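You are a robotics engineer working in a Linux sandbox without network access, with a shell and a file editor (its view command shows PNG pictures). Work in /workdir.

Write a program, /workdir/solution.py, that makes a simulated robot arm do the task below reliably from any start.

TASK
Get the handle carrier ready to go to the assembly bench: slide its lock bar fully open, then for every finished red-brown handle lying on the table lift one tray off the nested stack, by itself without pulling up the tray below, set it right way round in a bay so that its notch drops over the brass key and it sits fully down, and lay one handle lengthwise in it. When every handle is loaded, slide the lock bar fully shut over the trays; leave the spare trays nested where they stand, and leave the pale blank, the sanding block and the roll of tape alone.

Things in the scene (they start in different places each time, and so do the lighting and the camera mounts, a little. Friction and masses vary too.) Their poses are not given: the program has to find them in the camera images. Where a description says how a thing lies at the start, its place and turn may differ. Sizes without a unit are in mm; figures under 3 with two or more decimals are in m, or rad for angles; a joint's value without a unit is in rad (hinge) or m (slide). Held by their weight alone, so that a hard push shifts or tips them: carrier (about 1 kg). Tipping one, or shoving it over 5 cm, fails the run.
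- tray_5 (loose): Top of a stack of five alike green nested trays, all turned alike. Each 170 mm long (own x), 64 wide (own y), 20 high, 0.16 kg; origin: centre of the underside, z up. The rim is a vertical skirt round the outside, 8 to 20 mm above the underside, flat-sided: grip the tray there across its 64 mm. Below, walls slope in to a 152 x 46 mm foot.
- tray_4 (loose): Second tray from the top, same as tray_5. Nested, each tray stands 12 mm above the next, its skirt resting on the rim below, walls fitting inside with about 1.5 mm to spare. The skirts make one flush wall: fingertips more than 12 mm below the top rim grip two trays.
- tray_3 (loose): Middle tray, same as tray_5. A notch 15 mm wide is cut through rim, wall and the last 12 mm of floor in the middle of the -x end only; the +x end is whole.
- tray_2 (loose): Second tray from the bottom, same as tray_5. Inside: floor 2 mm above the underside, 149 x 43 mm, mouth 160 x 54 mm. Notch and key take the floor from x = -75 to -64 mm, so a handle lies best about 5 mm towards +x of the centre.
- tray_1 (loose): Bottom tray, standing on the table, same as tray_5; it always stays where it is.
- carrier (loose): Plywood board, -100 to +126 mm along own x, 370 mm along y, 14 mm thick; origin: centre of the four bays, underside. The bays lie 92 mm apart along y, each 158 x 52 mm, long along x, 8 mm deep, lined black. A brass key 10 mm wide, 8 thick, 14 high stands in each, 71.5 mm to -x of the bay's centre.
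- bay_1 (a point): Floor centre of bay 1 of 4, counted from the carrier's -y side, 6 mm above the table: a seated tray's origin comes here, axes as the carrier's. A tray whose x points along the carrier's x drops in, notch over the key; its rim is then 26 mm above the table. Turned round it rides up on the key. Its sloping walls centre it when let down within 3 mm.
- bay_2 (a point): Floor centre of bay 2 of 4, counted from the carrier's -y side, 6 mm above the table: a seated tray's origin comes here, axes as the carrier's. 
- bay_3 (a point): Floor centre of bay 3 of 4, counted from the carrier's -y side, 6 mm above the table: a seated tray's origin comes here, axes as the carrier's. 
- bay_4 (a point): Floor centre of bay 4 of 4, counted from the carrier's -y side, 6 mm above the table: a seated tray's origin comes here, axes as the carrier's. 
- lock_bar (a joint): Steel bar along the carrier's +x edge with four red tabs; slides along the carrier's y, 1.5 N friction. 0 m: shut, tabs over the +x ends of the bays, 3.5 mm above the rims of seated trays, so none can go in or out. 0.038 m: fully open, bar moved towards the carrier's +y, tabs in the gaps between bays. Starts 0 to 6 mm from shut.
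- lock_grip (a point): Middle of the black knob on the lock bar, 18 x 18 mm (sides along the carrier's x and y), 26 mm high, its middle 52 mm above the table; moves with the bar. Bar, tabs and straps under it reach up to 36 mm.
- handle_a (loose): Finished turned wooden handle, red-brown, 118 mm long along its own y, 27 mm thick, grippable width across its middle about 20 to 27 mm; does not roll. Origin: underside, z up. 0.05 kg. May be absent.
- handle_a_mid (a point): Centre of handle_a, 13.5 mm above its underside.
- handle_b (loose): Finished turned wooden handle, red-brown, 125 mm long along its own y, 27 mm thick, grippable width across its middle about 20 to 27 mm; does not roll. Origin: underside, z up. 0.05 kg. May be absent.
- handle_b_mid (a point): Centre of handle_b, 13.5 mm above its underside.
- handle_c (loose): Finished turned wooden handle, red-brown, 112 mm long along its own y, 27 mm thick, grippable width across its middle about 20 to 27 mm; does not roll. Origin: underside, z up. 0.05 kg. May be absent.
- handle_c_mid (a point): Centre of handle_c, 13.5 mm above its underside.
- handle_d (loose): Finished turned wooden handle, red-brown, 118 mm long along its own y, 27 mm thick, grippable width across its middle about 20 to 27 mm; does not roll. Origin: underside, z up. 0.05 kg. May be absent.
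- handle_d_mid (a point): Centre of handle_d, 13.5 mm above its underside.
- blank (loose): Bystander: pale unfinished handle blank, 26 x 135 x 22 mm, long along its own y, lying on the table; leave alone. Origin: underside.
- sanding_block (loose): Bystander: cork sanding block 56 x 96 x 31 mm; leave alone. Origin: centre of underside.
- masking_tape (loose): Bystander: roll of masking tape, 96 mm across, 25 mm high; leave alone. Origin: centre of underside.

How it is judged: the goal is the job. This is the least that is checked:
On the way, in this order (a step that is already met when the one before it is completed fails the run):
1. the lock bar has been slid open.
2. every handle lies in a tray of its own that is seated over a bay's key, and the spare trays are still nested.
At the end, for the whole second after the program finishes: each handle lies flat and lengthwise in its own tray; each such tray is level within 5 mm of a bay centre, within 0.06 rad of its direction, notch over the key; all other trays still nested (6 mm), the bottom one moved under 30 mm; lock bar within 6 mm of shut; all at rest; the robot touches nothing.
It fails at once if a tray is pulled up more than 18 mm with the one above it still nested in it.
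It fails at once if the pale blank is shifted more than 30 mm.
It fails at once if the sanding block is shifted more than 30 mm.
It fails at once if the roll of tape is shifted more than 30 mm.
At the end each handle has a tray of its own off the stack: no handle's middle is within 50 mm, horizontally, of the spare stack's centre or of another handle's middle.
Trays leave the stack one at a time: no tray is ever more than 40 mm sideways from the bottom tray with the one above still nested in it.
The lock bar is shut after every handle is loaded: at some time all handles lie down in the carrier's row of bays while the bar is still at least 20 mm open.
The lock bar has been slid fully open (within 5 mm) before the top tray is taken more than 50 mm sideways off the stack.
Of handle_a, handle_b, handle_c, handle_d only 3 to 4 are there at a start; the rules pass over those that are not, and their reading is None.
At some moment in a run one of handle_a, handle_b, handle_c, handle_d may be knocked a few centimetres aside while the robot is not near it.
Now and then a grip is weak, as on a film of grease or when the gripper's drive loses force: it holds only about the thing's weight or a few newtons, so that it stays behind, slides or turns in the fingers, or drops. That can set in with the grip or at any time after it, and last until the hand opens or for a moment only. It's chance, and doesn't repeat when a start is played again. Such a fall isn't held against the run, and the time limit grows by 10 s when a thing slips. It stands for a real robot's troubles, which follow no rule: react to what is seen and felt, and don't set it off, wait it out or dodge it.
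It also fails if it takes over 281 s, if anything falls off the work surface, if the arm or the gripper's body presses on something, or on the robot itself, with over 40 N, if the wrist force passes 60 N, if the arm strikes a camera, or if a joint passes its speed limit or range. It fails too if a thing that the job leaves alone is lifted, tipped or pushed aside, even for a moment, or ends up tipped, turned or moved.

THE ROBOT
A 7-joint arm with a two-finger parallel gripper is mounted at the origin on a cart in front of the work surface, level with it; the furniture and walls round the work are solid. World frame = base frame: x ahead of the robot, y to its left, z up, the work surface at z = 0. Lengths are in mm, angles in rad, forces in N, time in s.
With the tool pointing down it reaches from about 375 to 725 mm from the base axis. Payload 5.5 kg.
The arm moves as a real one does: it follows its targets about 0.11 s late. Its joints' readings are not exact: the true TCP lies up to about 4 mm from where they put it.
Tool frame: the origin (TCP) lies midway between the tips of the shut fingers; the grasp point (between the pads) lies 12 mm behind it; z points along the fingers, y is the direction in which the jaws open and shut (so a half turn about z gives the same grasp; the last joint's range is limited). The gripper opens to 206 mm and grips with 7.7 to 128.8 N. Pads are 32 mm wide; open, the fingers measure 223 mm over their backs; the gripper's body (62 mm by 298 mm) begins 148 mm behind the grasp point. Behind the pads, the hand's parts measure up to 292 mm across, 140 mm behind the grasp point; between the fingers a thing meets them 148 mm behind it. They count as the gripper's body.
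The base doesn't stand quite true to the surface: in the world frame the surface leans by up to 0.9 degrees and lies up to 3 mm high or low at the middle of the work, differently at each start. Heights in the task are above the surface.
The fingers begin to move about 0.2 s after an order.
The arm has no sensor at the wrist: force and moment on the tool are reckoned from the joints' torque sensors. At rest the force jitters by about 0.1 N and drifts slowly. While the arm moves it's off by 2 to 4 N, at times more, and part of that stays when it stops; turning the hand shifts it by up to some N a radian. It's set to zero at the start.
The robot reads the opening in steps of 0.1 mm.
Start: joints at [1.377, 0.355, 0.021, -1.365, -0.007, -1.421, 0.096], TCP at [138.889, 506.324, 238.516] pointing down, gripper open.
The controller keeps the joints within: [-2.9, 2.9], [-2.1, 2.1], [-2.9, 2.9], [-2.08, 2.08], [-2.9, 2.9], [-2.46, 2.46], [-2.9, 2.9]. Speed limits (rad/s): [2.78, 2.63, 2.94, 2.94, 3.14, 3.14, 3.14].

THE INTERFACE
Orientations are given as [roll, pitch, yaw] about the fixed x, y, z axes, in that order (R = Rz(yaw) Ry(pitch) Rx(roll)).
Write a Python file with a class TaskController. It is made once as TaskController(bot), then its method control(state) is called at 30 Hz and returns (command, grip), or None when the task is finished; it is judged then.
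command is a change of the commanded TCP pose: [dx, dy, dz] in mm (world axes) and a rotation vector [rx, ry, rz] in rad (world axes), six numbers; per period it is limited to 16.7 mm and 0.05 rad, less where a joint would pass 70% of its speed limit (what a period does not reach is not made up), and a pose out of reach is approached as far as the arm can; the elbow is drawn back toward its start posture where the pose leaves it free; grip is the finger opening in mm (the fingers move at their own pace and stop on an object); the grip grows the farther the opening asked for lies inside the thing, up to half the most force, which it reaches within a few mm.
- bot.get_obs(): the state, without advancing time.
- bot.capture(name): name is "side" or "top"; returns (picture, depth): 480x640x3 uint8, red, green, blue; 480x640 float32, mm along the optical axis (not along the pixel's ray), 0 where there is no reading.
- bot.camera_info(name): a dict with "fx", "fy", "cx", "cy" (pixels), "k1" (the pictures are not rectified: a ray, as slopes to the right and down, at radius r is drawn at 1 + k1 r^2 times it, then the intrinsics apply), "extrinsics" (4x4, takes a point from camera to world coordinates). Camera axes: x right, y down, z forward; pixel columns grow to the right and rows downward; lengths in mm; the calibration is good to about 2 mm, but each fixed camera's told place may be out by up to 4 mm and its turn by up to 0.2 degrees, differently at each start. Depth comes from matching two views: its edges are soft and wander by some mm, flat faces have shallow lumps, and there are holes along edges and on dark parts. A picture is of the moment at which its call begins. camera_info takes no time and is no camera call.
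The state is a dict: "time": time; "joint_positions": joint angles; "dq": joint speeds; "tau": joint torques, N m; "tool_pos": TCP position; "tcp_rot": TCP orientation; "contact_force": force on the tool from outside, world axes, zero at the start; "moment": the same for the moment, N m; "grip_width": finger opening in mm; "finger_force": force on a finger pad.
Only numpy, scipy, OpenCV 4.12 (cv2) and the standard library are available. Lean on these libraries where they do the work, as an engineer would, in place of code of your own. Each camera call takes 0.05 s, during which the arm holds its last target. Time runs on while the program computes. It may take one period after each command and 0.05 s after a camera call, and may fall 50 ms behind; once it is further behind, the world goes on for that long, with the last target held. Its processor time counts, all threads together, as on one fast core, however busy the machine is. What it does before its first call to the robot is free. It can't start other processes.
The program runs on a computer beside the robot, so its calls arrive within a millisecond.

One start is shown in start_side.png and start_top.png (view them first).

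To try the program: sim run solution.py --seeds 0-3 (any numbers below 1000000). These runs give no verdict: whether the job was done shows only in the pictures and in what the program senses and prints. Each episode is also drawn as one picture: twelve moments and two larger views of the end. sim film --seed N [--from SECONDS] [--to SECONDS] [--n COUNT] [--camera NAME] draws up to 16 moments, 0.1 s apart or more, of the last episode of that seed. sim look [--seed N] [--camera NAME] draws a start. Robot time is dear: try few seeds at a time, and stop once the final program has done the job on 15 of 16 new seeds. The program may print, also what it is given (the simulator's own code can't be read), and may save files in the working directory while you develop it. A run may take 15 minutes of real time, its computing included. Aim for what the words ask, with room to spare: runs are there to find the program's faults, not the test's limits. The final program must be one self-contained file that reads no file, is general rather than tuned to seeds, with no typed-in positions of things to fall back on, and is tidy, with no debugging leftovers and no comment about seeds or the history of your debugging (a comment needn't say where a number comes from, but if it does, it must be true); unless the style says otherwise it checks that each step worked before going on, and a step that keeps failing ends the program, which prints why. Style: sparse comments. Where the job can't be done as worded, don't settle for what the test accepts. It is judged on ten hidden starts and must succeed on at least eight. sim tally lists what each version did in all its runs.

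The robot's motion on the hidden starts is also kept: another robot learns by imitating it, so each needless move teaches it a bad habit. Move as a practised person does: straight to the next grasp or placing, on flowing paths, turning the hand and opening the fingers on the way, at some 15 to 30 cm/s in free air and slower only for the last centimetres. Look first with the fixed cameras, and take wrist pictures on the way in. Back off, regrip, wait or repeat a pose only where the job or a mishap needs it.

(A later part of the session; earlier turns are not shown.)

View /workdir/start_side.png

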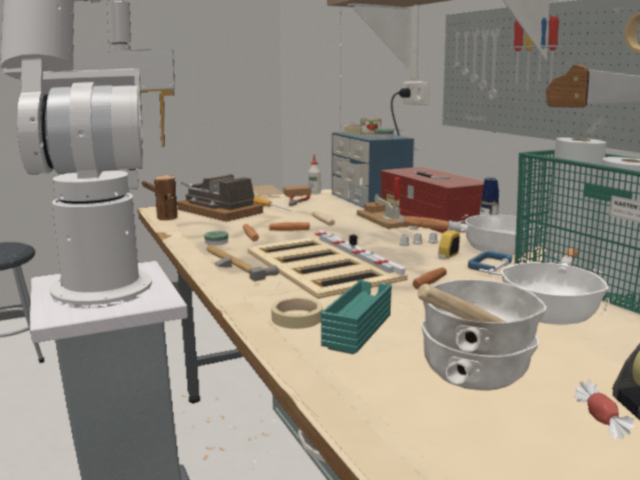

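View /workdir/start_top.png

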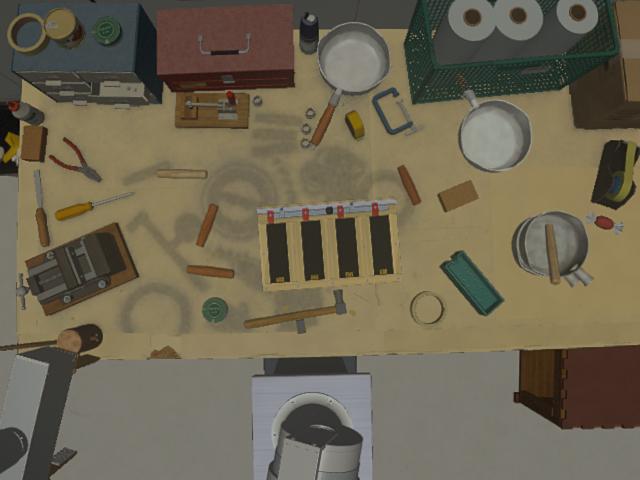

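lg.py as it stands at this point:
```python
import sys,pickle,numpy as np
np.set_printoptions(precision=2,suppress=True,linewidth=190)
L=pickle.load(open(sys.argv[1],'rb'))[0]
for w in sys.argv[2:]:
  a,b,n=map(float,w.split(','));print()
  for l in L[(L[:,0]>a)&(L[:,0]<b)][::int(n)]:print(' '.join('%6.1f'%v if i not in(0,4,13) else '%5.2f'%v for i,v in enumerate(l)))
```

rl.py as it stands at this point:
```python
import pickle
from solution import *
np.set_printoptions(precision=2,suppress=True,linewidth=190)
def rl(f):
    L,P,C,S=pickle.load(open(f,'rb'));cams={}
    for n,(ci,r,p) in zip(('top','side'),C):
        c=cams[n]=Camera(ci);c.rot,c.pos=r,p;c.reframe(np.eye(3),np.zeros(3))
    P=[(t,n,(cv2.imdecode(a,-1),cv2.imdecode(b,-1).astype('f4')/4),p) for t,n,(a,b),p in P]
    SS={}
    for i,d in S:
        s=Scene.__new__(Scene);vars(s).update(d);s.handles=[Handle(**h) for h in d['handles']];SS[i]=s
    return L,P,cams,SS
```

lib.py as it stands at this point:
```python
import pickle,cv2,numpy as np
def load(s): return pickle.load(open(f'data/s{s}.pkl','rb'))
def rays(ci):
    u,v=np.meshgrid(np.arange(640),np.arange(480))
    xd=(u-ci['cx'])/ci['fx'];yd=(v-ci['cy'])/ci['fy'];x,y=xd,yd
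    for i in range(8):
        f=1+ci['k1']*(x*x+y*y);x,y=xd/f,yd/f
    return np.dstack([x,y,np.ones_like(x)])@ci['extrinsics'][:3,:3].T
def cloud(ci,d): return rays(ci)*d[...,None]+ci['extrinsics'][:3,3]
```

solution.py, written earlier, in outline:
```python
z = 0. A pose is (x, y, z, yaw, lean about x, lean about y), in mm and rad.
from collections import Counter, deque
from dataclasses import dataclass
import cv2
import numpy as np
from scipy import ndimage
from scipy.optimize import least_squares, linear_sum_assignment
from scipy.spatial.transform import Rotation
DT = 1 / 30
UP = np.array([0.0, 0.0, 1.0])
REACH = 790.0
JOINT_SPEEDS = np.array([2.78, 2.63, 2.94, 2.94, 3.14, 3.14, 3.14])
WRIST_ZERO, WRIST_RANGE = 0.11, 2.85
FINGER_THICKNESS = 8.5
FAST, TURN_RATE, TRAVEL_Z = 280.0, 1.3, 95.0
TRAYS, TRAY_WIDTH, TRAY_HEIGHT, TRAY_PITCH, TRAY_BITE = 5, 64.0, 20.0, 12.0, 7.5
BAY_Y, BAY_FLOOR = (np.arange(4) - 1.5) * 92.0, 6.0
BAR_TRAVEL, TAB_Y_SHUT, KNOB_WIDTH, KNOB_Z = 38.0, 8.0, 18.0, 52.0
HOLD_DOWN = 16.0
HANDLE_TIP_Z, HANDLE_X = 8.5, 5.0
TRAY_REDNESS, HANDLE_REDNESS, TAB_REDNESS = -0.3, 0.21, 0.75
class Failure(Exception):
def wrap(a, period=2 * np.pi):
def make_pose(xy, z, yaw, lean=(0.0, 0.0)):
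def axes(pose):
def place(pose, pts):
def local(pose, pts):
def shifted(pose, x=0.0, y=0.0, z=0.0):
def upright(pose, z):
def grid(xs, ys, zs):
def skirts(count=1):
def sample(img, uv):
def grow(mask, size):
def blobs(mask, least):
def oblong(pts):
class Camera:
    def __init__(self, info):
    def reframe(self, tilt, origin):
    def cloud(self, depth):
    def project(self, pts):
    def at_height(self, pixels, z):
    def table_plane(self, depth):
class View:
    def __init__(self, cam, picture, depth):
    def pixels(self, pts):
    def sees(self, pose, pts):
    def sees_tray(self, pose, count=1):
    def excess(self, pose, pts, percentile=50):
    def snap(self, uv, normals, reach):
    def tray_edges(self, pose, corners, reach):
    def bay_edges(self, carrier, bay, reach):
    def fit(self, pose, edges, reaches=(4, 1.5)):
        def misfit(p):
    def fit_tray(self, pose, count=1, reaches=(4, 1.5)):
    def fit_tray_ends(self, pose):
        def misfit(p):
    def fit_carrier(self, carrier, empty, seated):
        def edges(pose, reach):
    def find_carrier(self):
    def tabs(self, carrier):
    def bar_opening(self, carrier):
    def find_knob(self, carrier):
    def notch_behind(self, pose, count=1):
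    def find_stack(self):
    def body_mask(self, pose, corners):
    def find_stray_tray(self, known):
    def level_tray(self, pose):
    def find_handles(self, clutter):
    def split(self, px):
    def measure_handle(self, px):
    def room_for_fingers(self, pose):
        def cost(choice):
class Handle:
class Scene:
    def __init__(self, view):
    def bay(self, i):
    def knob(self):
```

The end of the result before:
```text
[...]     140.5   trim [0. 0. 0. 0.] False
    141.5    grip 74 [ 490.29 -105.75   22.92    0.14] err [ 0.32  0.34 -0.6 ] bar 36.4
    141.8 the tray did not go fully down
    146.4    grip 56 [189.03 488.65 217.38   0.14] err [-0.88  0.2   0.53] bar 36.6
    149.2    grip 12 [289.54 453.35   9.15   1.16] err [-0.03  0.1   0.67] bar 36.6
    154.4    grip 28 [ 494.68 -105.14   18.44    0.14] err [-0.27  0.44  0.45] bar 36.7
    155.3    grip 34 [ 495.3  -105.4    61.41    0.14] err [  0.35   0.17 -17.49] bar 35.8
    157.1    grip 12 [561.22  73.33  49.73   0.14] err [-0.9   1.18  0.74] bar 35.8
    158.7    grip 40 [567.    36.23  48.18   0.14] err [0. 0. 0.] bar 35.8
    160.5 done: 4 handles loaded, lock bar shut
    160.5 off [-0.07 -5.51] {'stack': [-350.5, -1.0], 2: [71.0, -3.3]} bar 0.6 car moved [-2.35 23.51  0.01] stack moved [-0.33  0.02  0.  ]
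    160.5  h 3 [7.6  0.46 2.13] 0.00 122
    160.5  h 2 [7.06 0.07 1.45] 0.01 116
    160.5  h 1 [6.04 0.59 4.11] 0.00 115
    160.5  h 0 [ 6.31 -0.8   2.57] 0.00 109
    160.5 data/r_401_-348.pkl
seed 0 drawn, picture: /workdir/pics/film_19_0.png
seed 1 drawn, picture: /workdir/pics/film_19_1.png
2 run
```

```bash
cd /workdir; python3 lg.py data/r_401_-348.pkl 3.9,7.4,2;python3 lg.py data/r_374_-384.pkl 4.4,7.5,3 16,17.6,2 35.8,37.2,2
python3 - <<'E'
from rl import *
L,P,C,S=rl('data/r_374_-384.pkl')
F=np.linalg.norm(L[:,8:11],axis=1);print(L[F>45,0])
t=[p for p in P if p[1]=='top'];s=[p for p in P if p[1]=='side']
print([round(p[0],1) for p in t])
def crop(p,c,w=120,h=90,pose=None):
    cam=C[p[1]];u,v=np.rint(cam.project(c)).astype(int)-[w//2,h//2];k=640/w
    im=cv2.resize(p[2][0][v:v+h,u:u+w,::-1],(640,480),interpolation=cv2.INTER_CUBIC)
    if pose is not None:
        for q in (cam.project(place(pose,skirts()))-[u,v]+.5)*k:cv2.circle(im,tuple(np.rint(q).astype(int).tolist()),2,(0,0,255),-1)
    return im
b=S[max(S)].bay(3)
o=[crop(t[2],b[:3],pose=b),crop(t[4],b[:3],pose=b),crop(t[-2],b[:3],pose=b),crop(s[2],s[2][3][:3],pose=shifted(s[2][3],z=-12.5))]
L,P,C,S=rl('data/r_401_-348.pkl')
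t=[p for p in P if p[1]=='top'];s=[p for p in P if p[1]=='side' and abs(p[0]-98.5)<.5]
o+=[crop(t[1],[470,20,0],200,150),crop(s[0],s[0][3][:3],pose=shifted(s[0][3],z=-12.5))]
cv2.imwrite('pics/a.png',np.vstack([np.hstack(o[:3]),np.hstack(o[3:])]))
E
```

View /workdir/pics/a.png

```text

 3.93  568.6   16.6   49.0  0.13   -0.5    0.1   -1.4   -3.0    1.9    0.0   12.0   41.0  0.00
 4.00  568.6   16.6   49.0  0.13   -0.4   -0.1   -1.8   -3.3    1.7   -0.3   12.0   29.9  0.00
 4.07  568.6   16.6   46.0  0.13   -0.5   -0.3    1.2   -2.7    2.5   -0.9   12.0   17.7 65.09
 4.13  568.6   16.6   46.0  0.13   -0.6    0.2    1.2   -4.9    1.2   -0.5   12.0   17.5 64.39
 4.20  568.2   19.2   48.6  0.13   -0.1   -2.6   -1.8   -9.4    2.3   41.6   12.0   17.5 64.42
 4.27  568.0   20.6   45.7  0.13    0.0   -3.9    1.5   -3.4   -1.0   -8.3   12.0   17.5 64.40
 4.33  568.0   20.6   45.7  0.13    0.1   -2.2    1.5   -4.0    0.5   -6.3   12.0   17.5 64.40
 4.40  567.7   23.2   48.3  0.13    0.5   -3.9   -1.5   -8.5   -0.7   36.9   12.0   17.5 64.42
 4.47  567.5   24.5   45.7  0.13    0.6   -4.4    1.5   -3.6   -1.1   -8.1   12.0   17.5 64.39
 4.53  567.5   24.5   46.0  0.13    0.3   -2.4    1.1   -5.3   -0.1    0.9   12.0   17.5 64.40
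 4.60  567.1   27.2   47.9  0.13    0.6   -4.3   -1.0   -7.2   -2.0   29.8   12.0   17.5 64.42
 4.67  567.0   28.4   45.7  0.13    0.7   -4.6    1.5   -3.4   -1.5   -7.7   12.0   17.5 64.39
 4.73  566.8   29.7   46.7  0.13    0.6   -4.2    0.3   -4.6   -0.8   11.6   12.0   17.5 64.40
 4.80  566.4   32.4   47.4  0.13    0.9   -6.3   -0.4   -5.9   -1.7   22.2   12.0   17.5 64.41
 4.87  566.4   32.4   45.7  0.13    0.7   -5.1    1.5   -3.0   -2.1   -6.5   12.0   17.5 64.40
 4.93  566.2   33.7   47.4  0.13    0.5   -4.4   -0.4   -6.7   -1.4   22.1   12.0   17.5 64.41
 5.00  565.9   36.3   46.8  0.13    0.7   -6.3    0.2   -6.4   -3.2   13.6   12.0   17.5 64.40
 5.07  565.9   36.3   45.7  0.13    0.5   -4.7    1.5   -2.9   -2.1   -6.3   12.0   17.5 64.40
 5.13  565.6   38.9   47.8  0.13    0.6   -5.1   -0.9   -7.4   -1.6   29.1   12.0   17.5 64.41
 5.20  565.3   40.8   46.3  0.13    0.7   -5.8    0.7   -6.2   -2.6    5.6   12.0   17.5 64.40
 5.27  565.3   40.8   45.7  0.13    0.4   -3.4    1.5   -3.4   -0.3   -5.3   12.0   17.5 64.40
 5.33  565.0   42.7   47.9  0.13    0.4   -3.3   -1.0   -7.5   -0.9   30.7   12.0   17.5 64.41
 5.40  564.9   43.6   46.0  0.13    0.5   -3.3    1.1   -4.3   -2.3   -0.1   12.0   17.5 64.40
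 5.47  564.9   43.6   45.7  0.13    0.2   -1.4    1.5   -3.8   -0.7   -4.8   12.0   17.5 64.40
 5.53  564.8   44.8   47.9  0.13    0.3   -1.7   -1.0   -7.0   -1.7   30.8   12.0   17.5 64.41
 5.60  564.7   45.4   45.6  0.13    0.4   -1.8    1.5   -3.0   -2.1   -5.3   12.0   17.5 64.39
 5.67  564.7   45.4   45.8  0.13    0.2   -0.4    1.2   -4.5   -0.5   -1.7   12.0   17.5 64.41
 5.73  564.5   46.6   47.8  0.13    0.3   -1.2   -0.9   -7.3   -2.1   29.5   12.0   17.5 64.41
 5.80  564.4   47.2   45.6  0.13    0.5   -1.2    1.5   -3.4   -1.6   -5.8   12.0   17.5 64.40
 5.87  564.4   47.2   46.1  0.13    0.2    0.1    1.0   -5.1   -1.3    2.1   12.0   17.5 64.39
 5.93  564.3   48.3   47.6  0.13    0.3   -0.7   -0.7   -7.1   -2.2   26.2   12.0   17.5 64.41
 6.00  564.2   48.9   45.6  0.13    0.4   -0.8    1.5   -4.7   -1.4   -5.7   12.0   17.5 64.40
 6.07  564.1   49.4   46.4  0.13    0.2   -0.0    0.6   -4.4   -1.6    7.9   12.0   17.5 64.40
 6.13  564.0   50.6   47.3  0.13    0.3   -1.0   -0.4   -6.7   -2.5   21.9   12.0   17.5 64.41
 6.20  563.9   50.8   45.6  0.13    0.3   -0.5    1.5   -4.6   -1.1   -5.8   12.0   17.5 64.39
 6.27  563.9   51.4   46.8  0.13    0.1    0.0    0.1   -5.2   -1.4   13.9   12.0   17.5 64.40
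 6.33  563.7   52.6   47.1  0.13    0.3   -1.0   -0.2   -7.9   -2.2   19.0   12.0   17.5 64.41
 6.40  563.7   52.6   45.6  0.13    0.3   -0.3    1.5   -5.1   -1.1   -5.6   12.0   17.5 64.40
 6.47  563.6   53.2   47.1  0.13    0.1    0.1   -0.2   -6.3   -1.4   18.4   12.0   17.5 64.40
 6.53  563.5   54.4   46.8  0.13    0.3   -1.0    0.1   -8.2   -2.5   14.2   12.0   17.5 64.40
 6.60  563.5   54.4   45.6  0.13    0.3   -0.2    1.5   -3.4   -0.7   -5.8   12.0   17.5 64.40
 6.67  563.4   55.2   47.4  0.13    0.2   -0.3   -0.5   -6.7   -1.3   23.2   12.0   17.5 64.40
 6.73  563.2   56.3   46.4  0.13    0.3   -1.3    0.6   -7.3   -2.6    8.1   12.0   17.5 64.40
 6.80  563.2   56.3   45.6  0.13    0.3   -0.3    1.5   -2.5   -0.6   -5.2   12.0   17.5 64.40
 6.87  563.0   57.5   47.5  0.13    0.3   -1.0   -0.6   -6.7   -1.1   24.9   12.0   17.5 64.40
 6.93  563.0   58.1   46.1  0.13    0.4   -1.4    0.9   -4.9   -1.7    2.9   12.0   17.5 64.40
 7.00  563.4   57.0   47.1  0.13   -0.1    0.5   -0.0   -2.0   -0.1   -4.2   40.0   17.5 64.39
 7.07  563.4   57.0   47.1  0.13   -0.3    1.1   -0.1   -5.8   -2.1    5.4   40.0   17.5 64.40
 7.13  563.4   57.0   47.1  0.13   -0.1    1.6   -0.1   -3.5   -1.3   -2.8   40.0   17.5 64.40
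 7.20  563.4   57.0   47.1  0.13    0.1    2.3   -0.0   -2.9    0.0    1.0   40.0   20.4  0.00
 7.27  563.4   57.0   47.7  0.13    0.2    2.8   -0.5   -3.7   -0.1    0.2   40.0   32.7  0.00
 7.33  563.4   57.0   49.7  0.13    0.5    2.9   -2.2   -3.7    0.1    0.4   40.0   38.2  0.00

 4.42  625.6 -128.7   49.0 -0.15   -0.6    0.1   -2.0    3.5   -4.4   -0.5   12.0   36.5  0.00
 4.52  625.6 -128.7   45.4 -0.15   -0.8    0.1    1.3    4.4   -4.3   -3.0   12.0   17.5 64.29
 4.62  625.8 -127.4   47.3 -0.15   -0.7   -0.8   -0.7   -2.1   -2.3   26.6   12.0   17.4 64.43
 4.72  626.2 -124.7   45.3 -0.15   -1.2   -3.8    1.5    2.7   -7.1   -7.4   12.0   17.4 64.39
 4.82  626.4 -123.4   47.4 -0.15   -0.6   -2.7   -0.9   -2.3   -5.7   28.5   12.0   17.4 64.43
 4.92  626.8 -120.9   45.3 -0.15   -0.7   -3.7    1.5    4.0   -7.6   -7.3   12.0   17.4 64.39
 5.02  627.2 -118.2   47.1 -0.15   -0.6   -4.0   -0.6   -1.4   -6.7   24.0   12.0   17.4 64.43
 5.12  627.4 -116.9   45.4 -0.15   -0.6   -3.4    1.4    2.0   -7.6   -3.4   12.0   17.4 64.40
 5.22  627.9 -113.2   46.8 -0.15   -0.8   -5.3   -0.2   -1.1   -7.9   19.3   12.0   17.4 64.42
 5.32  628.0 -112.3   45.8 -0.15   -0.7   -4.1    0.9    1.4   -7.5    2.6   12.0   17.4 64.40
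 5.42  628.6 -108.4   46.3 -0.15   -1.0   -6.5    0.3    0.1   -7.7   11.9   12.0   17.4 64.42
 5.52  628.8 -107.1   46.2 -0.15   -0.9   -5.7    0.5    0.4   -7.7    9.2   12.0   17.4 64.41
 5.62  629.3 -103.8   46.0 -0.15   -1.1   -7.2    0.7    0.9   -8.3    6.0   12.0   17.4 64.41
 5.72  629.6 -102.0   46.5 -0.15   -0.9   -6.0    0.1    0.7   -7.6   13.9   12.0   17.4 64.41
 5.82  629.9  -99.6   45.8 -0.15   -0.9   -6.1    0.9    1.7   -8.0    2.6   12.0   17.4 64.40
 5.92  630.2  -97.8   46.6 -0.15   -0.8   -5.1   -0.0    0.4   -7.3   16.3   12.0   17.4 64.42
 6.02  630.4  -96.7   45.7 -0.15   -0.7   -4.5    1.0    3.0   -7.8    1.7   12.0   17.4 64.40
 6.12  630.6  -95.1   46.5 -0.15   -0.7   -4.5    0.1    0.2   -7.0   15.0   12.0   17.4 64.42
 6.22  630.7  -94.3   45.9 -0.15   -0.6   -3.8    0.8    1.8   -7.5    4.6   12.0   17.4 64.40
 6.32  631.0  -92.5   46.3 -0.15   -0.7   -4.4    0.3    0.9   -7.3   11.6   12.0   17.4 64.41
 6.42  631.1  -91.6   46.1 -0.15   -0.7   -3.9    0.5    1.2   -7.2    8.5   12.0   17.4 64.41
 6.52  631.4  -89.8   46.1 -0.15   -0.7   -4.6    0.5    1.2   -7.4    8.5   12.0   17.4 64.41
 6.62  631.6  -88.7   46.3 -0.15   -0.7   -4.3    0.3    0.6   -6.8   11.4   12.0   17.4 64.41
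 6.72  631.8  -87.2   46.0 -0.15   -0.8   -4.8    0.7    1.4   -7.0    6.2   12.0   17.4 64.41
 6.82  632.0  -86.0   46.2 -0.15   -0.6   -4.9    0.4    1.2   -8.7    9.9   12.0   17.4 64.41
 6.92  632.2  -84.6   46.0 -0.15   -0.5   -5.3    0.7    2.2   -8.9    6.0   12.0   17.4 64.41
 7.02  632.4  -83.2   46.2 -0.15   -0.3   -5.3    0.5    1.9   -9.3    8.8   12.0   17.4 64.41
 7.12  632.6  -82.0   46.0 -0.15   -0.2   -5.2    0.6    2.2   -8.8    6.9   12.0   17.4 64.41
 7.22  632.5  -86.2   46.7 -0.15    0.1    0.4    0.0    2.5   -8.7    7.7   40.0   17.4 64.41
 7.32  632.5  -86.2   46.7 -0.15    0.5    1.2   -0.0    0.2   -7.7    8.2   40.0   17.4 64.41
 7.42  632.5  -86.2   46.7 -0.15    0.9    1.5   -0.0    2.8   -5.7   -1.1   40.0   20.3  0.00

16.02  551.7   35.9   44.0 -0.15   -1.9    2.4    7.3    3.1   -4.1   -2.2   58.0   63.3 64.40
16.08  551.7   35.9   41.7 -0.15   -2.2    2.5    4.7    3.5   -4.1   -2.2   58.0   63.3 64.40
16.20  551.7   35.9   39.6 -0.15   -0.9    1.6    3.3    3.0   -4.5   -1.7   58.0   63.3 64.40
16.27  551.8   35.9   37.4 -0.15    0.3    0.9    4.8    2.9   -4.4   -0.4   58.0   63.3 64.40
16.33  551.8   35.8   35.1 -0.15    1.3    0.6    5.9    2.5   -4.4   -0.1   58.0   63.3 64.40
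16.40  551.9   35.8   32.8 -0.15    1.3    0.7    6.1    2.5   -4.8   -0.6   58.0   63.3 64.40
16.47  551.9   35.8   30.5 -0.15    0.7    0.7    5.7    3.6   -4.7   -0.9   58.0   63.3 64.40
16.53  552.0   35.8   28.2 -0.15    0.1    0.7    5.2    3.9   -4.6   -1.3   58.0   63.3 64.40
16.60  552.0   35.8   26.3 -0.15   -0.2    0.6    4.4    3.9   -4.3   -1.3   58.0   63.3 64.40
16.67  552.0   35.8   25.0 -0.15   -0.2    0.5    3.4    3.5   -4.1   -1.6   58.0   63.3 64.40
16.73  552.0   35.8   23.6 -0.15   -0.2    0.4    2.8    3.4   -4.1   -1.5   58.0   63.3 64.40
16.80  552.0   35.8   22.1 -0.15   -0.1    0.4    2.9    3.5   -4.3   -2.0   58.0   63.3 64.40
16.87  552.0   35.8   20.7 -0.15    0.1    0.4    3.2    3.7   -4.4   -1.5   58.0   63.3 64.40
16.93  552.0   35.8   19.2 -0.15    0.4    0.4    3.4    3.9   -5.0   -1.5   58.0   63.3 64.40
17.00  552.0   35.8   17.7 -0.15    0.4    0.4    3.5    3.9   -5.3   -1.4   58.0   63.3 64.40
17.07  552.0   35.8   16.4 -0.15    0.3    0.4    3.3    3.0   -4.7    3.0   58.0   63.3 64.40
17.13  552.0   35.8   19.6 -0.15    0.3    0.4   -1.3    1.6   -4.4    9.3   74.0   63.3 64.40
17.25  552.0   35.8   19.6 -0.15    0.3    0.3   -1.8    0.5   -3.7   11.0   74.0   63.3 64.40
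17.32  552.0   35.8   19.6 -0.15    0.4    0.2   -1.9    3.6   -5.1    0.5   74.0   64.3  0.00
17.38  552.0   35.8   19.6 -0.15    0.6    0.2   -2.0    3.7   -5.3    0.4   74.0   71.3  0.00
17.45  552.0   35.8   19.8 -0.15    0.7    0.2   -2.3    3.6   -5.4    0.6   74.0   73.3  0.00
17.52  552.0   35.8   20.8 -0.15    0.6    0.3   -3.5    3.5   -5.7   -0.1   74.0   73.8  0.00
17.58  552.0   35.8   23.3 -0.15    0.7    0.3   -5.7    3.7   -5.6   -1.0   74.0   73.9  0.00

35.83  553.0   35.7   36.5 -0.15   -0.1    0.9    4.9    2.2   -5.6   -0.3   58.0   63.2 64.34
35.90  553.7   35.6   34.3 -0.15   -0.2    0.8    5.7    2.3   -5.7   -0.0   58.0   63.2 64.35
35.97  554.4   35.5   32.1 -0.15   -0.6    1.0    5.7    2.7   -5.6    0.1   58.0   63.2 64.35
36.03  555.1   35.4   29.8 -0.15   -0.9    1.1    5.3    3.1   -5.6    0.8   58.0   63.2 64.35
36.10  555.9   35.2   27.7 -0.15   -1.1    1.2    4.9    3.4   -5.2    0.4   58.0   63.2 64.35
36.17  556.3   35.2   25.8 -0.15   -1.0    1.3    4.3    4.0   -5.1    0.4   58.0   63.2 64.35
36.23  556.5   35.2   24.3 -0.15   -0.6    1.4    3.6    4.5   -4.6   -0.5   58.0   63.2 64.35
36.30  556.5   35.2   22.9 -0.15   -0.2    1.4    3.2    4.0   -4.5   -0.9   58.0   63.2 64.34
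36.37  556.5   35.2   21.4 -0.15   -0.0    1.3    3.1    3.5   -4.6   -0.8   58.0   63.2 64.35
36.43  556.5   35.2   19.9 -0.15    0.0    1.0    3.3    3.2   -4.7   -0.9   58.0   63.2 64.35
36.50  556.5   35.2   18.5 -0.15   -0.0    0.6    3.4    3.3   -4.3   -1.0   58.0   63.2 64.34
36.57  556.5   35.2   17.0 -0.15   -0.0    0.1    3.5    3.4   -4.3   -0.5   58.0   63.2 64.34
36.63  556.5   35.2   15.9 -0.15    0.0   -0.3    3.2    2.9   -4.2   -0.5   58.0   63.2 64.35
36.70  556.5   35.2   18.5 -0.15    0.1   -0.6   -0.6   -4.6    2.2   49.2   74.0   63.2 64.38
36.82  556.5   35.2   18.5 -0.15    0.1   -0.6   -0.7   -4.3    1.2   56.4   74.0   63.3 64.38
36.88  556.5   35.2   18.5 -0.15    0.1   -0.5   -0.7   -4.3    1.3   56.4   74.0   63.3 64.38
36.95  556.5   35.2   18.5 -0.15   -0.0   -0.6   -0.9    7.1   -3.8    3.4   74.0   68.5  0.00
37.02  556.5   35.2   18.5 -0.15   -0.2   -0.7   -1.0    2.1   -4.1   -0.5   74.0   72.7  0.00
37.08  556.5   35.2   19.0 -0.15   -0.1   -0.8   -1.4    3.0   -4.5    0.2   74.0   73.6  0.00
37.15  556.5   35.2   20.7 -0.15   -0.1   -0.8   -3.1    2.9   -4.6    0.2   74.0   73.9  0.00
[26.85 26.88 26.97 27.   27.03 36.7  36.73 36.82 36.85 36.88 46.62 46.7  46.73 46.77 62.22 62.37 65.6  65.63 76.17 76.25 76.28 76.32 86.03 86.07 86.15 86.18 86.22]
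[0.0, 10.1, 12.6, 17.1, 19.9, 26.9, 29.6, 36.7, 39.5, 46.6, 50.6, 54.1, 62.2, 68.1, 76.2, 78.8, 86.1]
```

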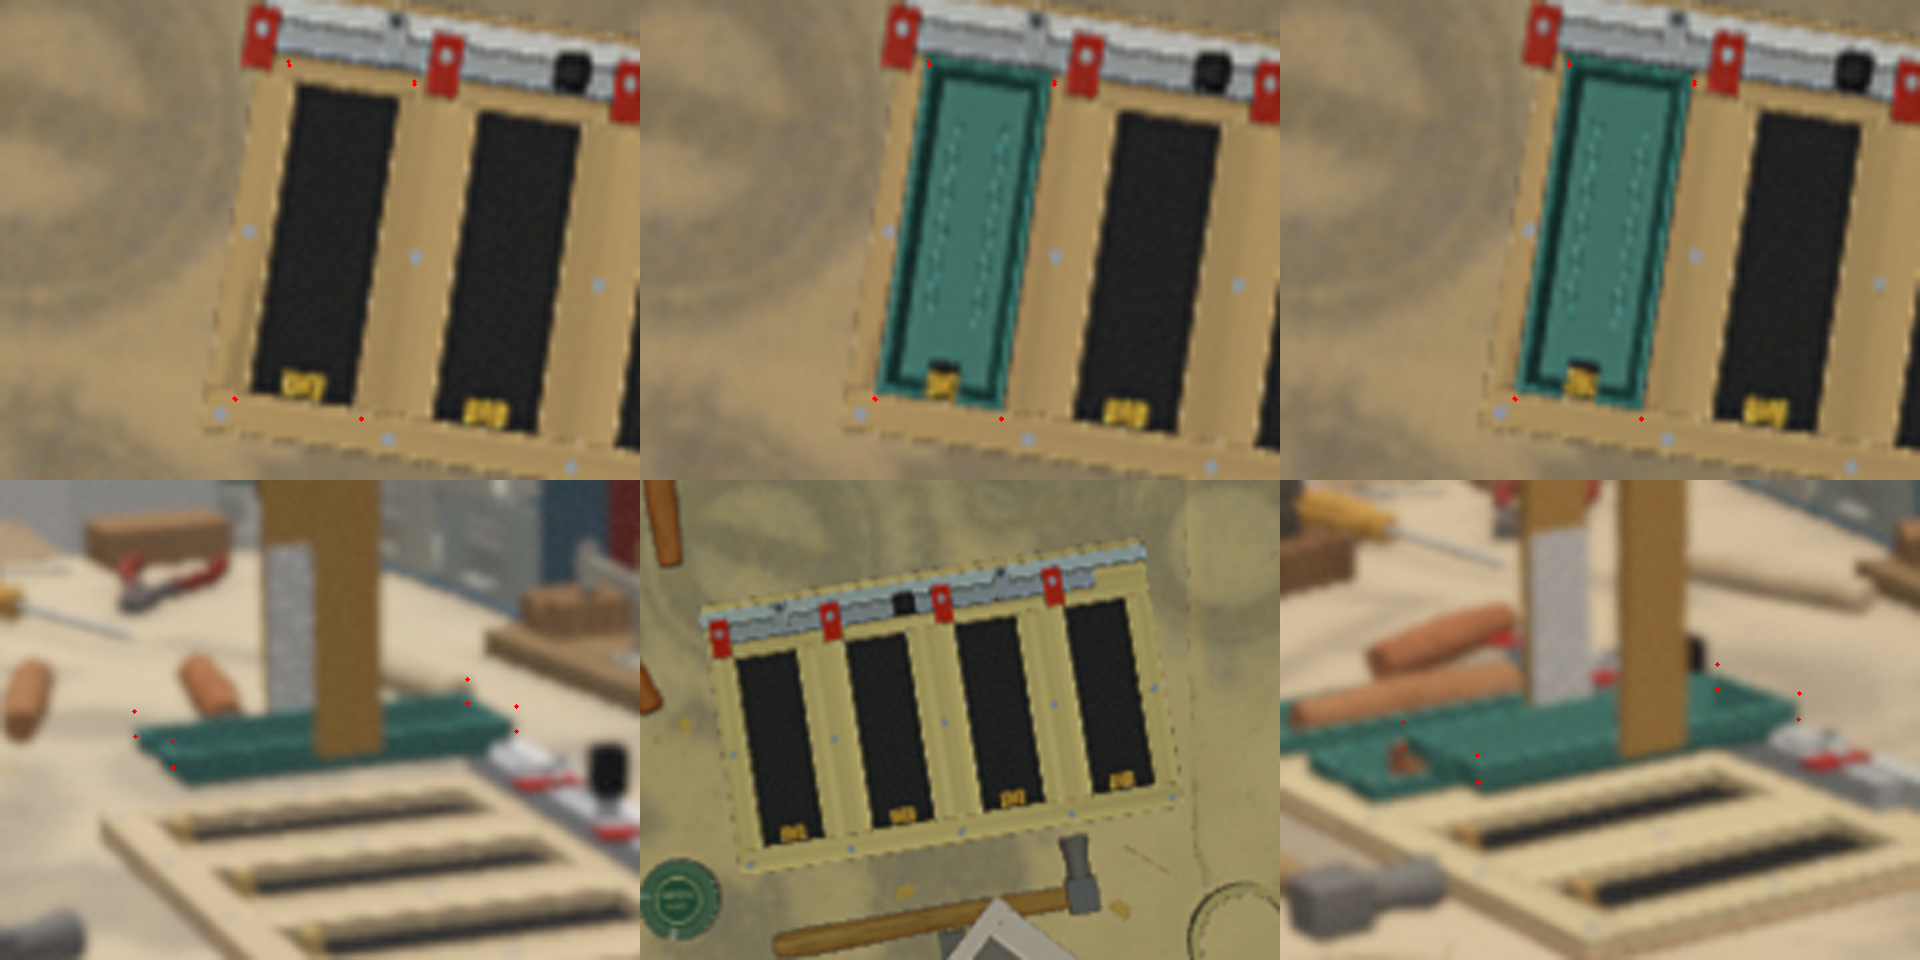

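```bash
cd /workdir; python3 lg.py data/r_374_-384.pkl 65.4,65.9,1 36.6,36.8,1 11.4,11.8,1
python3 - <<'E'
from rl import *
import solution
from scipy.signal import lfilter
for f in('data/r_374_-384.pkl','data/r_401_-348.pkl'):
  L,P,C,S=rl(f);sc=Scene(View(C['top'],*P[0][2]));knob=sc.knob()[:3];side=C['side']
  across=np.cross(knob-side.pos,UP);across/=np.linalg.norm(across);s=np.arange(-35,36)
  p=sample(P[1][2][0][...,0],side.project(knob+s[:,None]*across+s[:,None,None]*UP))
  for th in(.12,.2,.3):print(th,[(len(r),round(s[c].mean(),1),round(s[r].mean(),1),np.ptp(r)) for r,c in blobs(p<p.min()+th*(np.median(p)-p.min()),60)])
  T=L[:,1:4];R=T+L[:,5:8];t=np.arange(0,L[-1,0],1/120);Ti=T[np.maximum(np.searchsorted(L[:,0],t,'right')-1,0)];o=[]
  for d in range(0,12):
    for tau in np.arange(.01,.13,.01):
      a=1-np.exp(-1/120/tau);M=lfilter([0]*d+[a],[1,a-1],Ti-Ti[0],axis=0)+Ti[0]
      M=np.array([np.interp(L[:,0],t,m) for m in M.T]).T;o.append(((M-R).std(),d/120,tau))
  print(np.array(sorted(o)[:5]))
i=[k for k in S][0];sc=S[i];v=View(C['top'],*P[i][2]);print(sc.carrier,v.find_carrier())
ed=lambda pose,reach:[np.vstack(p) for p in zip(*[v.bay_edges(pose,b,reach) for b in range(4)])]
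for r in((9,),(9,4),(9,4,1.5)):
  p,pts=v.fit(sc.carrier,ed,r);print(p,len(pts),len(ed(sc.carrier,9)[0]))
E
```

```text

65.43  521.6  334.7   19.5  1.12    0.6    0.4    4.7    0.3    0.2    0.7   38.0   38.0  0.00
65.47  521.6  334.7   18.5  1.12    0.7    0.5    4.8    0.4    0.2    0.6   38.0   38.0  0.00
65.50  521.6  334.7   17.6  1.12    0.8    0.6    4.9    0.5    0.3    0.9   38.0   38.0  0.00
65.53  521.6  334.7   16.7  1.12    0.9    0.7    4.9    0.5    0.5    0.7   38.0   38.0  0.00
65.57  521.6  334.7   22.4  1.12    1.0    0.7   -1.7   -8.1   -1.1   30.7   38.0   38.0 16.51
65.60  521.6  334.7   22.6  1.12    1.1    0.7   -2.3  -13.2    3.7   82.1   38.0   38.0 41.02
65.63  521.6  334.7   22.9  1.12    1.1    0.6   -2.6   -6.2    3.8   60.3   38.0   37.9 29.74
65.67  521.6  334.7   23.6  1.12    1.1    0.7   -3.2   -6.4   -3.8   41.6   38.0   37.9 20.39
65.70  521.6  334.7   24.7  1.12    1.3    0.8   -4.0   -2.3   -2.9   24.0   38.0   38.0 11.60
65.73  521.6  334.7   26.2  1.12    1.2    0.8   -5.4    0.2   -0.7   12.8   38.0   38.0  6.13
65.77  521.6  334.7   28.2  1.12    0.9    0.8   -7.3    1.2    0.8    4.9   38.0   38.0  2.17
65.80  521.6  334.7   30.8  1.12    0.2    0.6   -9.8    1.1    0.2    0.6   38.0   38.0  0.04
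65.83  521.6  334.7   33.9  1.12   -0.7    0.2  -12.6    1.0    0.3   -0.2   38.0   38.0  0.00
65.87  521.6  334.7   37.5  1.12   -1.8   -0.5  -15.5    1.1   -0.4   -1.4   38.0   38.0  0.00

36.63  556.5   35.2   15.9 -0.15    0.0   -0.3    3.2    2.9   -4.2   -0.5   58.0   63.2 64.35
36.67  556.5   35.2   15.5 -0.15    0.1   -0.5    2.9    2.9   -4.3   -0.7   58.0   63.2 64.35
36.70  556.5   35.2   18.5 -0.15    0.1   -0.6   -0.6   -4.6    2.2   49.2   74.0   63.2 64.38
36.73  556.5   35.2   18.5 -0.15    0.1   -0.6   -0.7   -4.6    1.5   59.0   74.0   63.3 64.38

11.43  370.4 -385.5   62.5  2.09    0.0    0.2    2.3   -5.1   -0.4   -0.2   44.0   44.0  0.00
11.47  370.4 -385.5   62.0  2.09    0.0    0.2    2.2   -5.3   -0.5   -0.4   44.0   44.0  0.00
11.50  370.4 -385.5   61.5  2.09    0.0    0.2    2.2   -5.2   -0.4   -0.3   44.0   44.0  0.00
11.53  370.4 -385.5   64.1  2.09    0.1    0.3   -0.8   -5.2   -0.2    1.0   84.0   44.0  0.55
11.57  370.4 -385.5   64.2  2.09    0.1    0.2   -1.3   -5.2    0.4    9.4   84.0   44.0  5.03
11.60  370.4 -385.5   64.3  2.09    0.0    0.2   -1.6   -4.2    0.2   14.5   84.0   44.0  7.49
11.63  370.4 -385.5   64.5  2.09    0.0    0.3   -1.7   -3.8   -0.9   14.3   84.0   44.0  7.21
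11.67  370.4 -385.5   64.7  2.09   -0.0    0.3   -2.0   -3.5   -1.9   14.1   84.0   44.0  7.10
11.70  370.4 -385.5   65.0  2.09   -0.0    0.4   -2.2   -3.0   -2.5   13.9   84.0   44.0  7.01
11.73  370.4 -385.5   65.2  2.09   -0.1    0.4   -2.5   -2.9   -2.5   13.9   84.0   44.0  7.05
11.77  370.4 -385.5   65.5  2.09   -0.2    0.5   -2.8   -4.8   -1.3   14.6   84.0   46.9  7.36
0.12 [(223, np.float64(0.3), np.float64(-8.3), np.int64(19))]
0.2 [(269, np.float64(-0.0), np.float64(-8.4), np.int64(22))]
0.3 [(336, np.float64(-0.1), np.float64(-8.5), np.int64(24))]
[[1.77 0.09 0.03]
 [1.77 0.08 0.04]
 [1.83 0.07 0.05]
 [1.84 0.07 0.04]
 [1.87 0.07 0.05]]
0.12 [(192, np.float64(0.1), np.float64(-4.2), np.int64(17))]
0.2 [(249, np.float64(-0.0), np.float64(-4.0), np.int64(20))]
0.3 [(313, np.float64(-0.1), np.float64(-4.0), np.int64(23))]
[[1.74 0.09 0.03]
 [1.75 0.08 0.04]
 [1.81 0.07 0.04]
 [1.82 0.07 0.05]
 [1.84 0.07 0.05]]
[472.87   6.46   0.     0.13   0.     0.  ] [470.11  34.7    0.     0.14   0.     0.  ]
[475.96  -0.35   0.     0.14   0.     0.  ] 30 40
[475.02  -0.59   0.     0.14   0.     0.  ] 40 40
[475.04  -0.64   0.     0.14   0.     0.  ] 41 40
```

```bash
cd /workdir; python3 - <<'E'
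from rl import *
from lib import load
o=[]
for s in range(12):
  D=load(s);cam=Camera(D['top_info']);cam.reframe(*cam.table_plane(D['top'][0][1]));v=View(cam,*D['top'][0]);sc=Scene(v)
  a=np.arange(-40,40,.25);g=grid(96-a,sc.knob_shut[1]+sc.bar-a,[52]);uv=cam.project(place(sc.carrier,g)).reshape(320,320,2).astype('f4')
  im=cv2.remap(D['top'][0][0][...,::-1].copy(),uv[...,0],uv[...,1],cv2.INTER_CUBIC);cv2.rectangle(im,(124,124),(196,196),(0,255,0));o.append(im)
  l=sample(v.light,uv).ravel();m=np.abs(g[:,:2]-g[:,:2].mean(0)).max(1)<14;lo=l[m].min()
  print(s,sc.carrier[0].round(),sc.knob_shut[:2],lo.round(2),[g[m&(l<lo+t)].mean(0)[:2]-[0,sc.bar] for t in(.08,.15,.25)])
cv2.imwrite('pics/a.png',np.vstack([np.hstack(o[i:i+4]) for i in(0,4,8)]))
L,P,C,S=rl('data/r_374_-384.pkl');C['side'].pos[2]+=8.4
for t,n,r,p in P[3:]:
  if n=='side':
    v=View(C[n],*r);h=shifted(p,z=-12.5);q=v.fit_tray_ends(h);print(t,p[:3],q is not None and (h-q)[:3])
E
```

View /workdir/pics/a.png

```text
0 532.0 [95.26 -7.44] 0.09 [array([94.75, -8.64]), array([96.33, -8.29]), array([96.33, -8.18])]
1 473.0 [96.18 -7.87] 0.11 [array([96.03, -7.76]), array([96.8 , -7.87]), array([96.9 , -7.79])]
2 519.0 [95.08 -8.09] 0.09 [array([ 93.3 , -10.39]), array([96.52, -9.29]), array([96.68, -8.14])]
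3 486.0 [96.38 -7.19] 0.15 [array([94.07, -7.33]), array([97.04, -8.18]), array([97.28, -7.64])]
4 563.0 [94.5 -7.8] 0.06 [array([ 89.95, -10.6 ]), array([91.87, -9.24]), array([96.18, -8.39])]
5 542.0 [94.38 -7.61] 0.07 [array([89.26, -8.76]), array([89.75, -8.66]), array([95.32, -7.77])]
6 492.0 [96.27 -7.83] 0.29 [array([95.32, -7.98]), array([96.83, -7.69]), array([96.89, -7.6 ])]
7 495.0 [96.36 -7.54] 0.14 [array([91.31, -7.17]), array([96.62, -7.72]), array([97.1 , -7.64])]
8 500.0 [95.46 -7.92] 0.11 [array([90.26, -9.24]), array([94.98, -8.8 ]), array([96.14, -7.99])]
9 603.0 [94.81 -7.86] 0.09 [array([90.48, -7.25]), array([91.86, -8.63]), array([95.96, -8.01])]
10 569.0 [94.92 -8.03] 0.25 [array([96.17, -7.9 ]), array([96.09, -7.89]), array([95.95, -7.79])]
11 487.0 [95.59 -7.59] 0.07 [array([93.73, -9.75]), array([96.29, -8.43]), array([96.36, -8.19])]
16.0833 [553.81  39.29  51.13] [ 0.26 -0.04  0.  ]
25.9333 [555.14  36.09  50.86] [ 3.48 -0.52  0.  ]
35.6167 [555.14  36.8   50.79] [ 4.58 -0.68  0.  ]
45.5 [555.22  36.52  50.82] [ 4.45 -0.66  0.  ]
61.1 [554.61  36.26  51.08] [ 3.52 -0.52  0.  ]
75.2167 [555.33  36.17  51.  ] [ 4.33 -0.65  0.  ]
84.95 [555.78  35.74  50.88] [ 4.34 -0.66  0.  ]
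```

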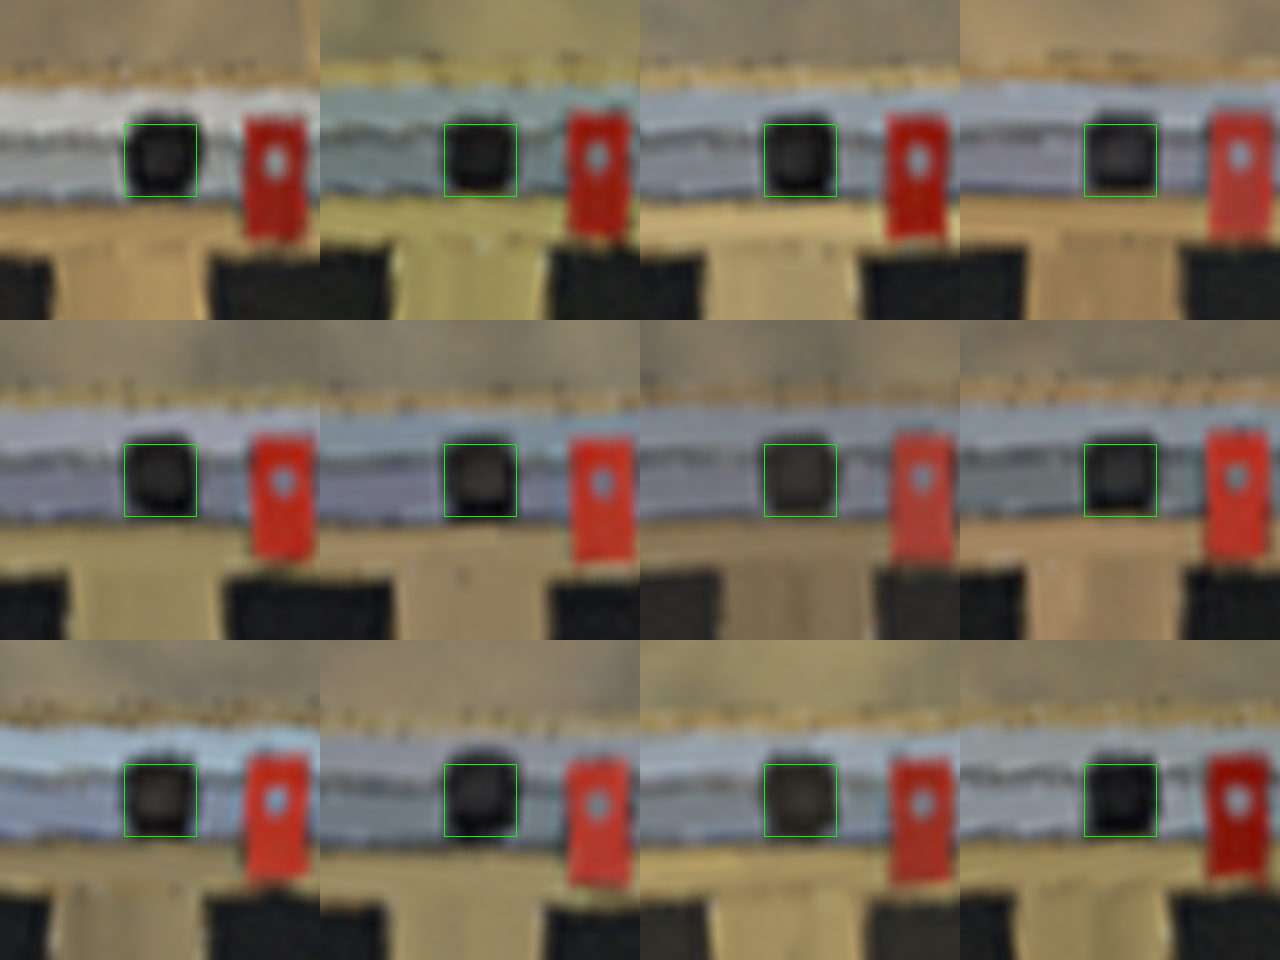

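```bash
cd /workdir; cat >> rl.py <<'E'
def crop(C,p,c,w=120,pose=None,size=480):
    cam=C[p[1]];u,v=np.maximum(np.rint(cam.project(c[:3])).astype(int)-w//2,0);k=size/w
    im=cv2.resize(p[2][0][v:v+w,u:u+w,::-1],(size,size),interpolation=cv2.INTER_CUBIC)
    if pose is not None:
        for q in (cam.project(place(pose,skirts()))-[u,v]+.5)*k:cv2.circle(im,tuple(np.rint(q).astype(int).tolist()),2,(0,0,255),-1)
    return cv2.putText(im,'%.1f'%p[0],(5,20),0,.7,(255,0,0),2)
def sheet(o,n=4,f='pics/a.png'):
    o=o+[o[0]*0]*(-len(o)%n);cv2.imwrite(f,np.vstack([np.hstack(o[i:i+n]) for i in range(0,len(o),n)]))
E
python3 - <<'E'
from rl import *
o=[]
for f,ts in(('data/r_374_-384.pkl',(17.1,)),('data/r_401_-348.pkl',(82.7,99.5,128.3))):
  L,P,C,S=rl(f)
  for t in ts:
    p=min((p for p in P if p[1]=='top'),key=lambda p:abs(p[0]-t));h=shifted(p[3],z=-12.5);o.append(crop(C,p,h,120,h))
    q,pts=View(C['top'],*p[2]).fit_tray(h);print(h-q,len(pts),(pts[:,0]>84).sum(),(pts[:,0]<-84).sum())
sheet(o)
E
```

View /workdir/pics/a.png

```text
[-3.68  0.48  0.   -0.01  0.    0.  ] 29 2 8
[-0.19  0.26  0.   -0.01  0.    0.  ] 73 17 15
[-1.2   0.42  0.   -0.01  0.    0.  ] 28 1 10
[-0.57  0.55  0.   -0.    0.    0.  ] 13 0 1
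```

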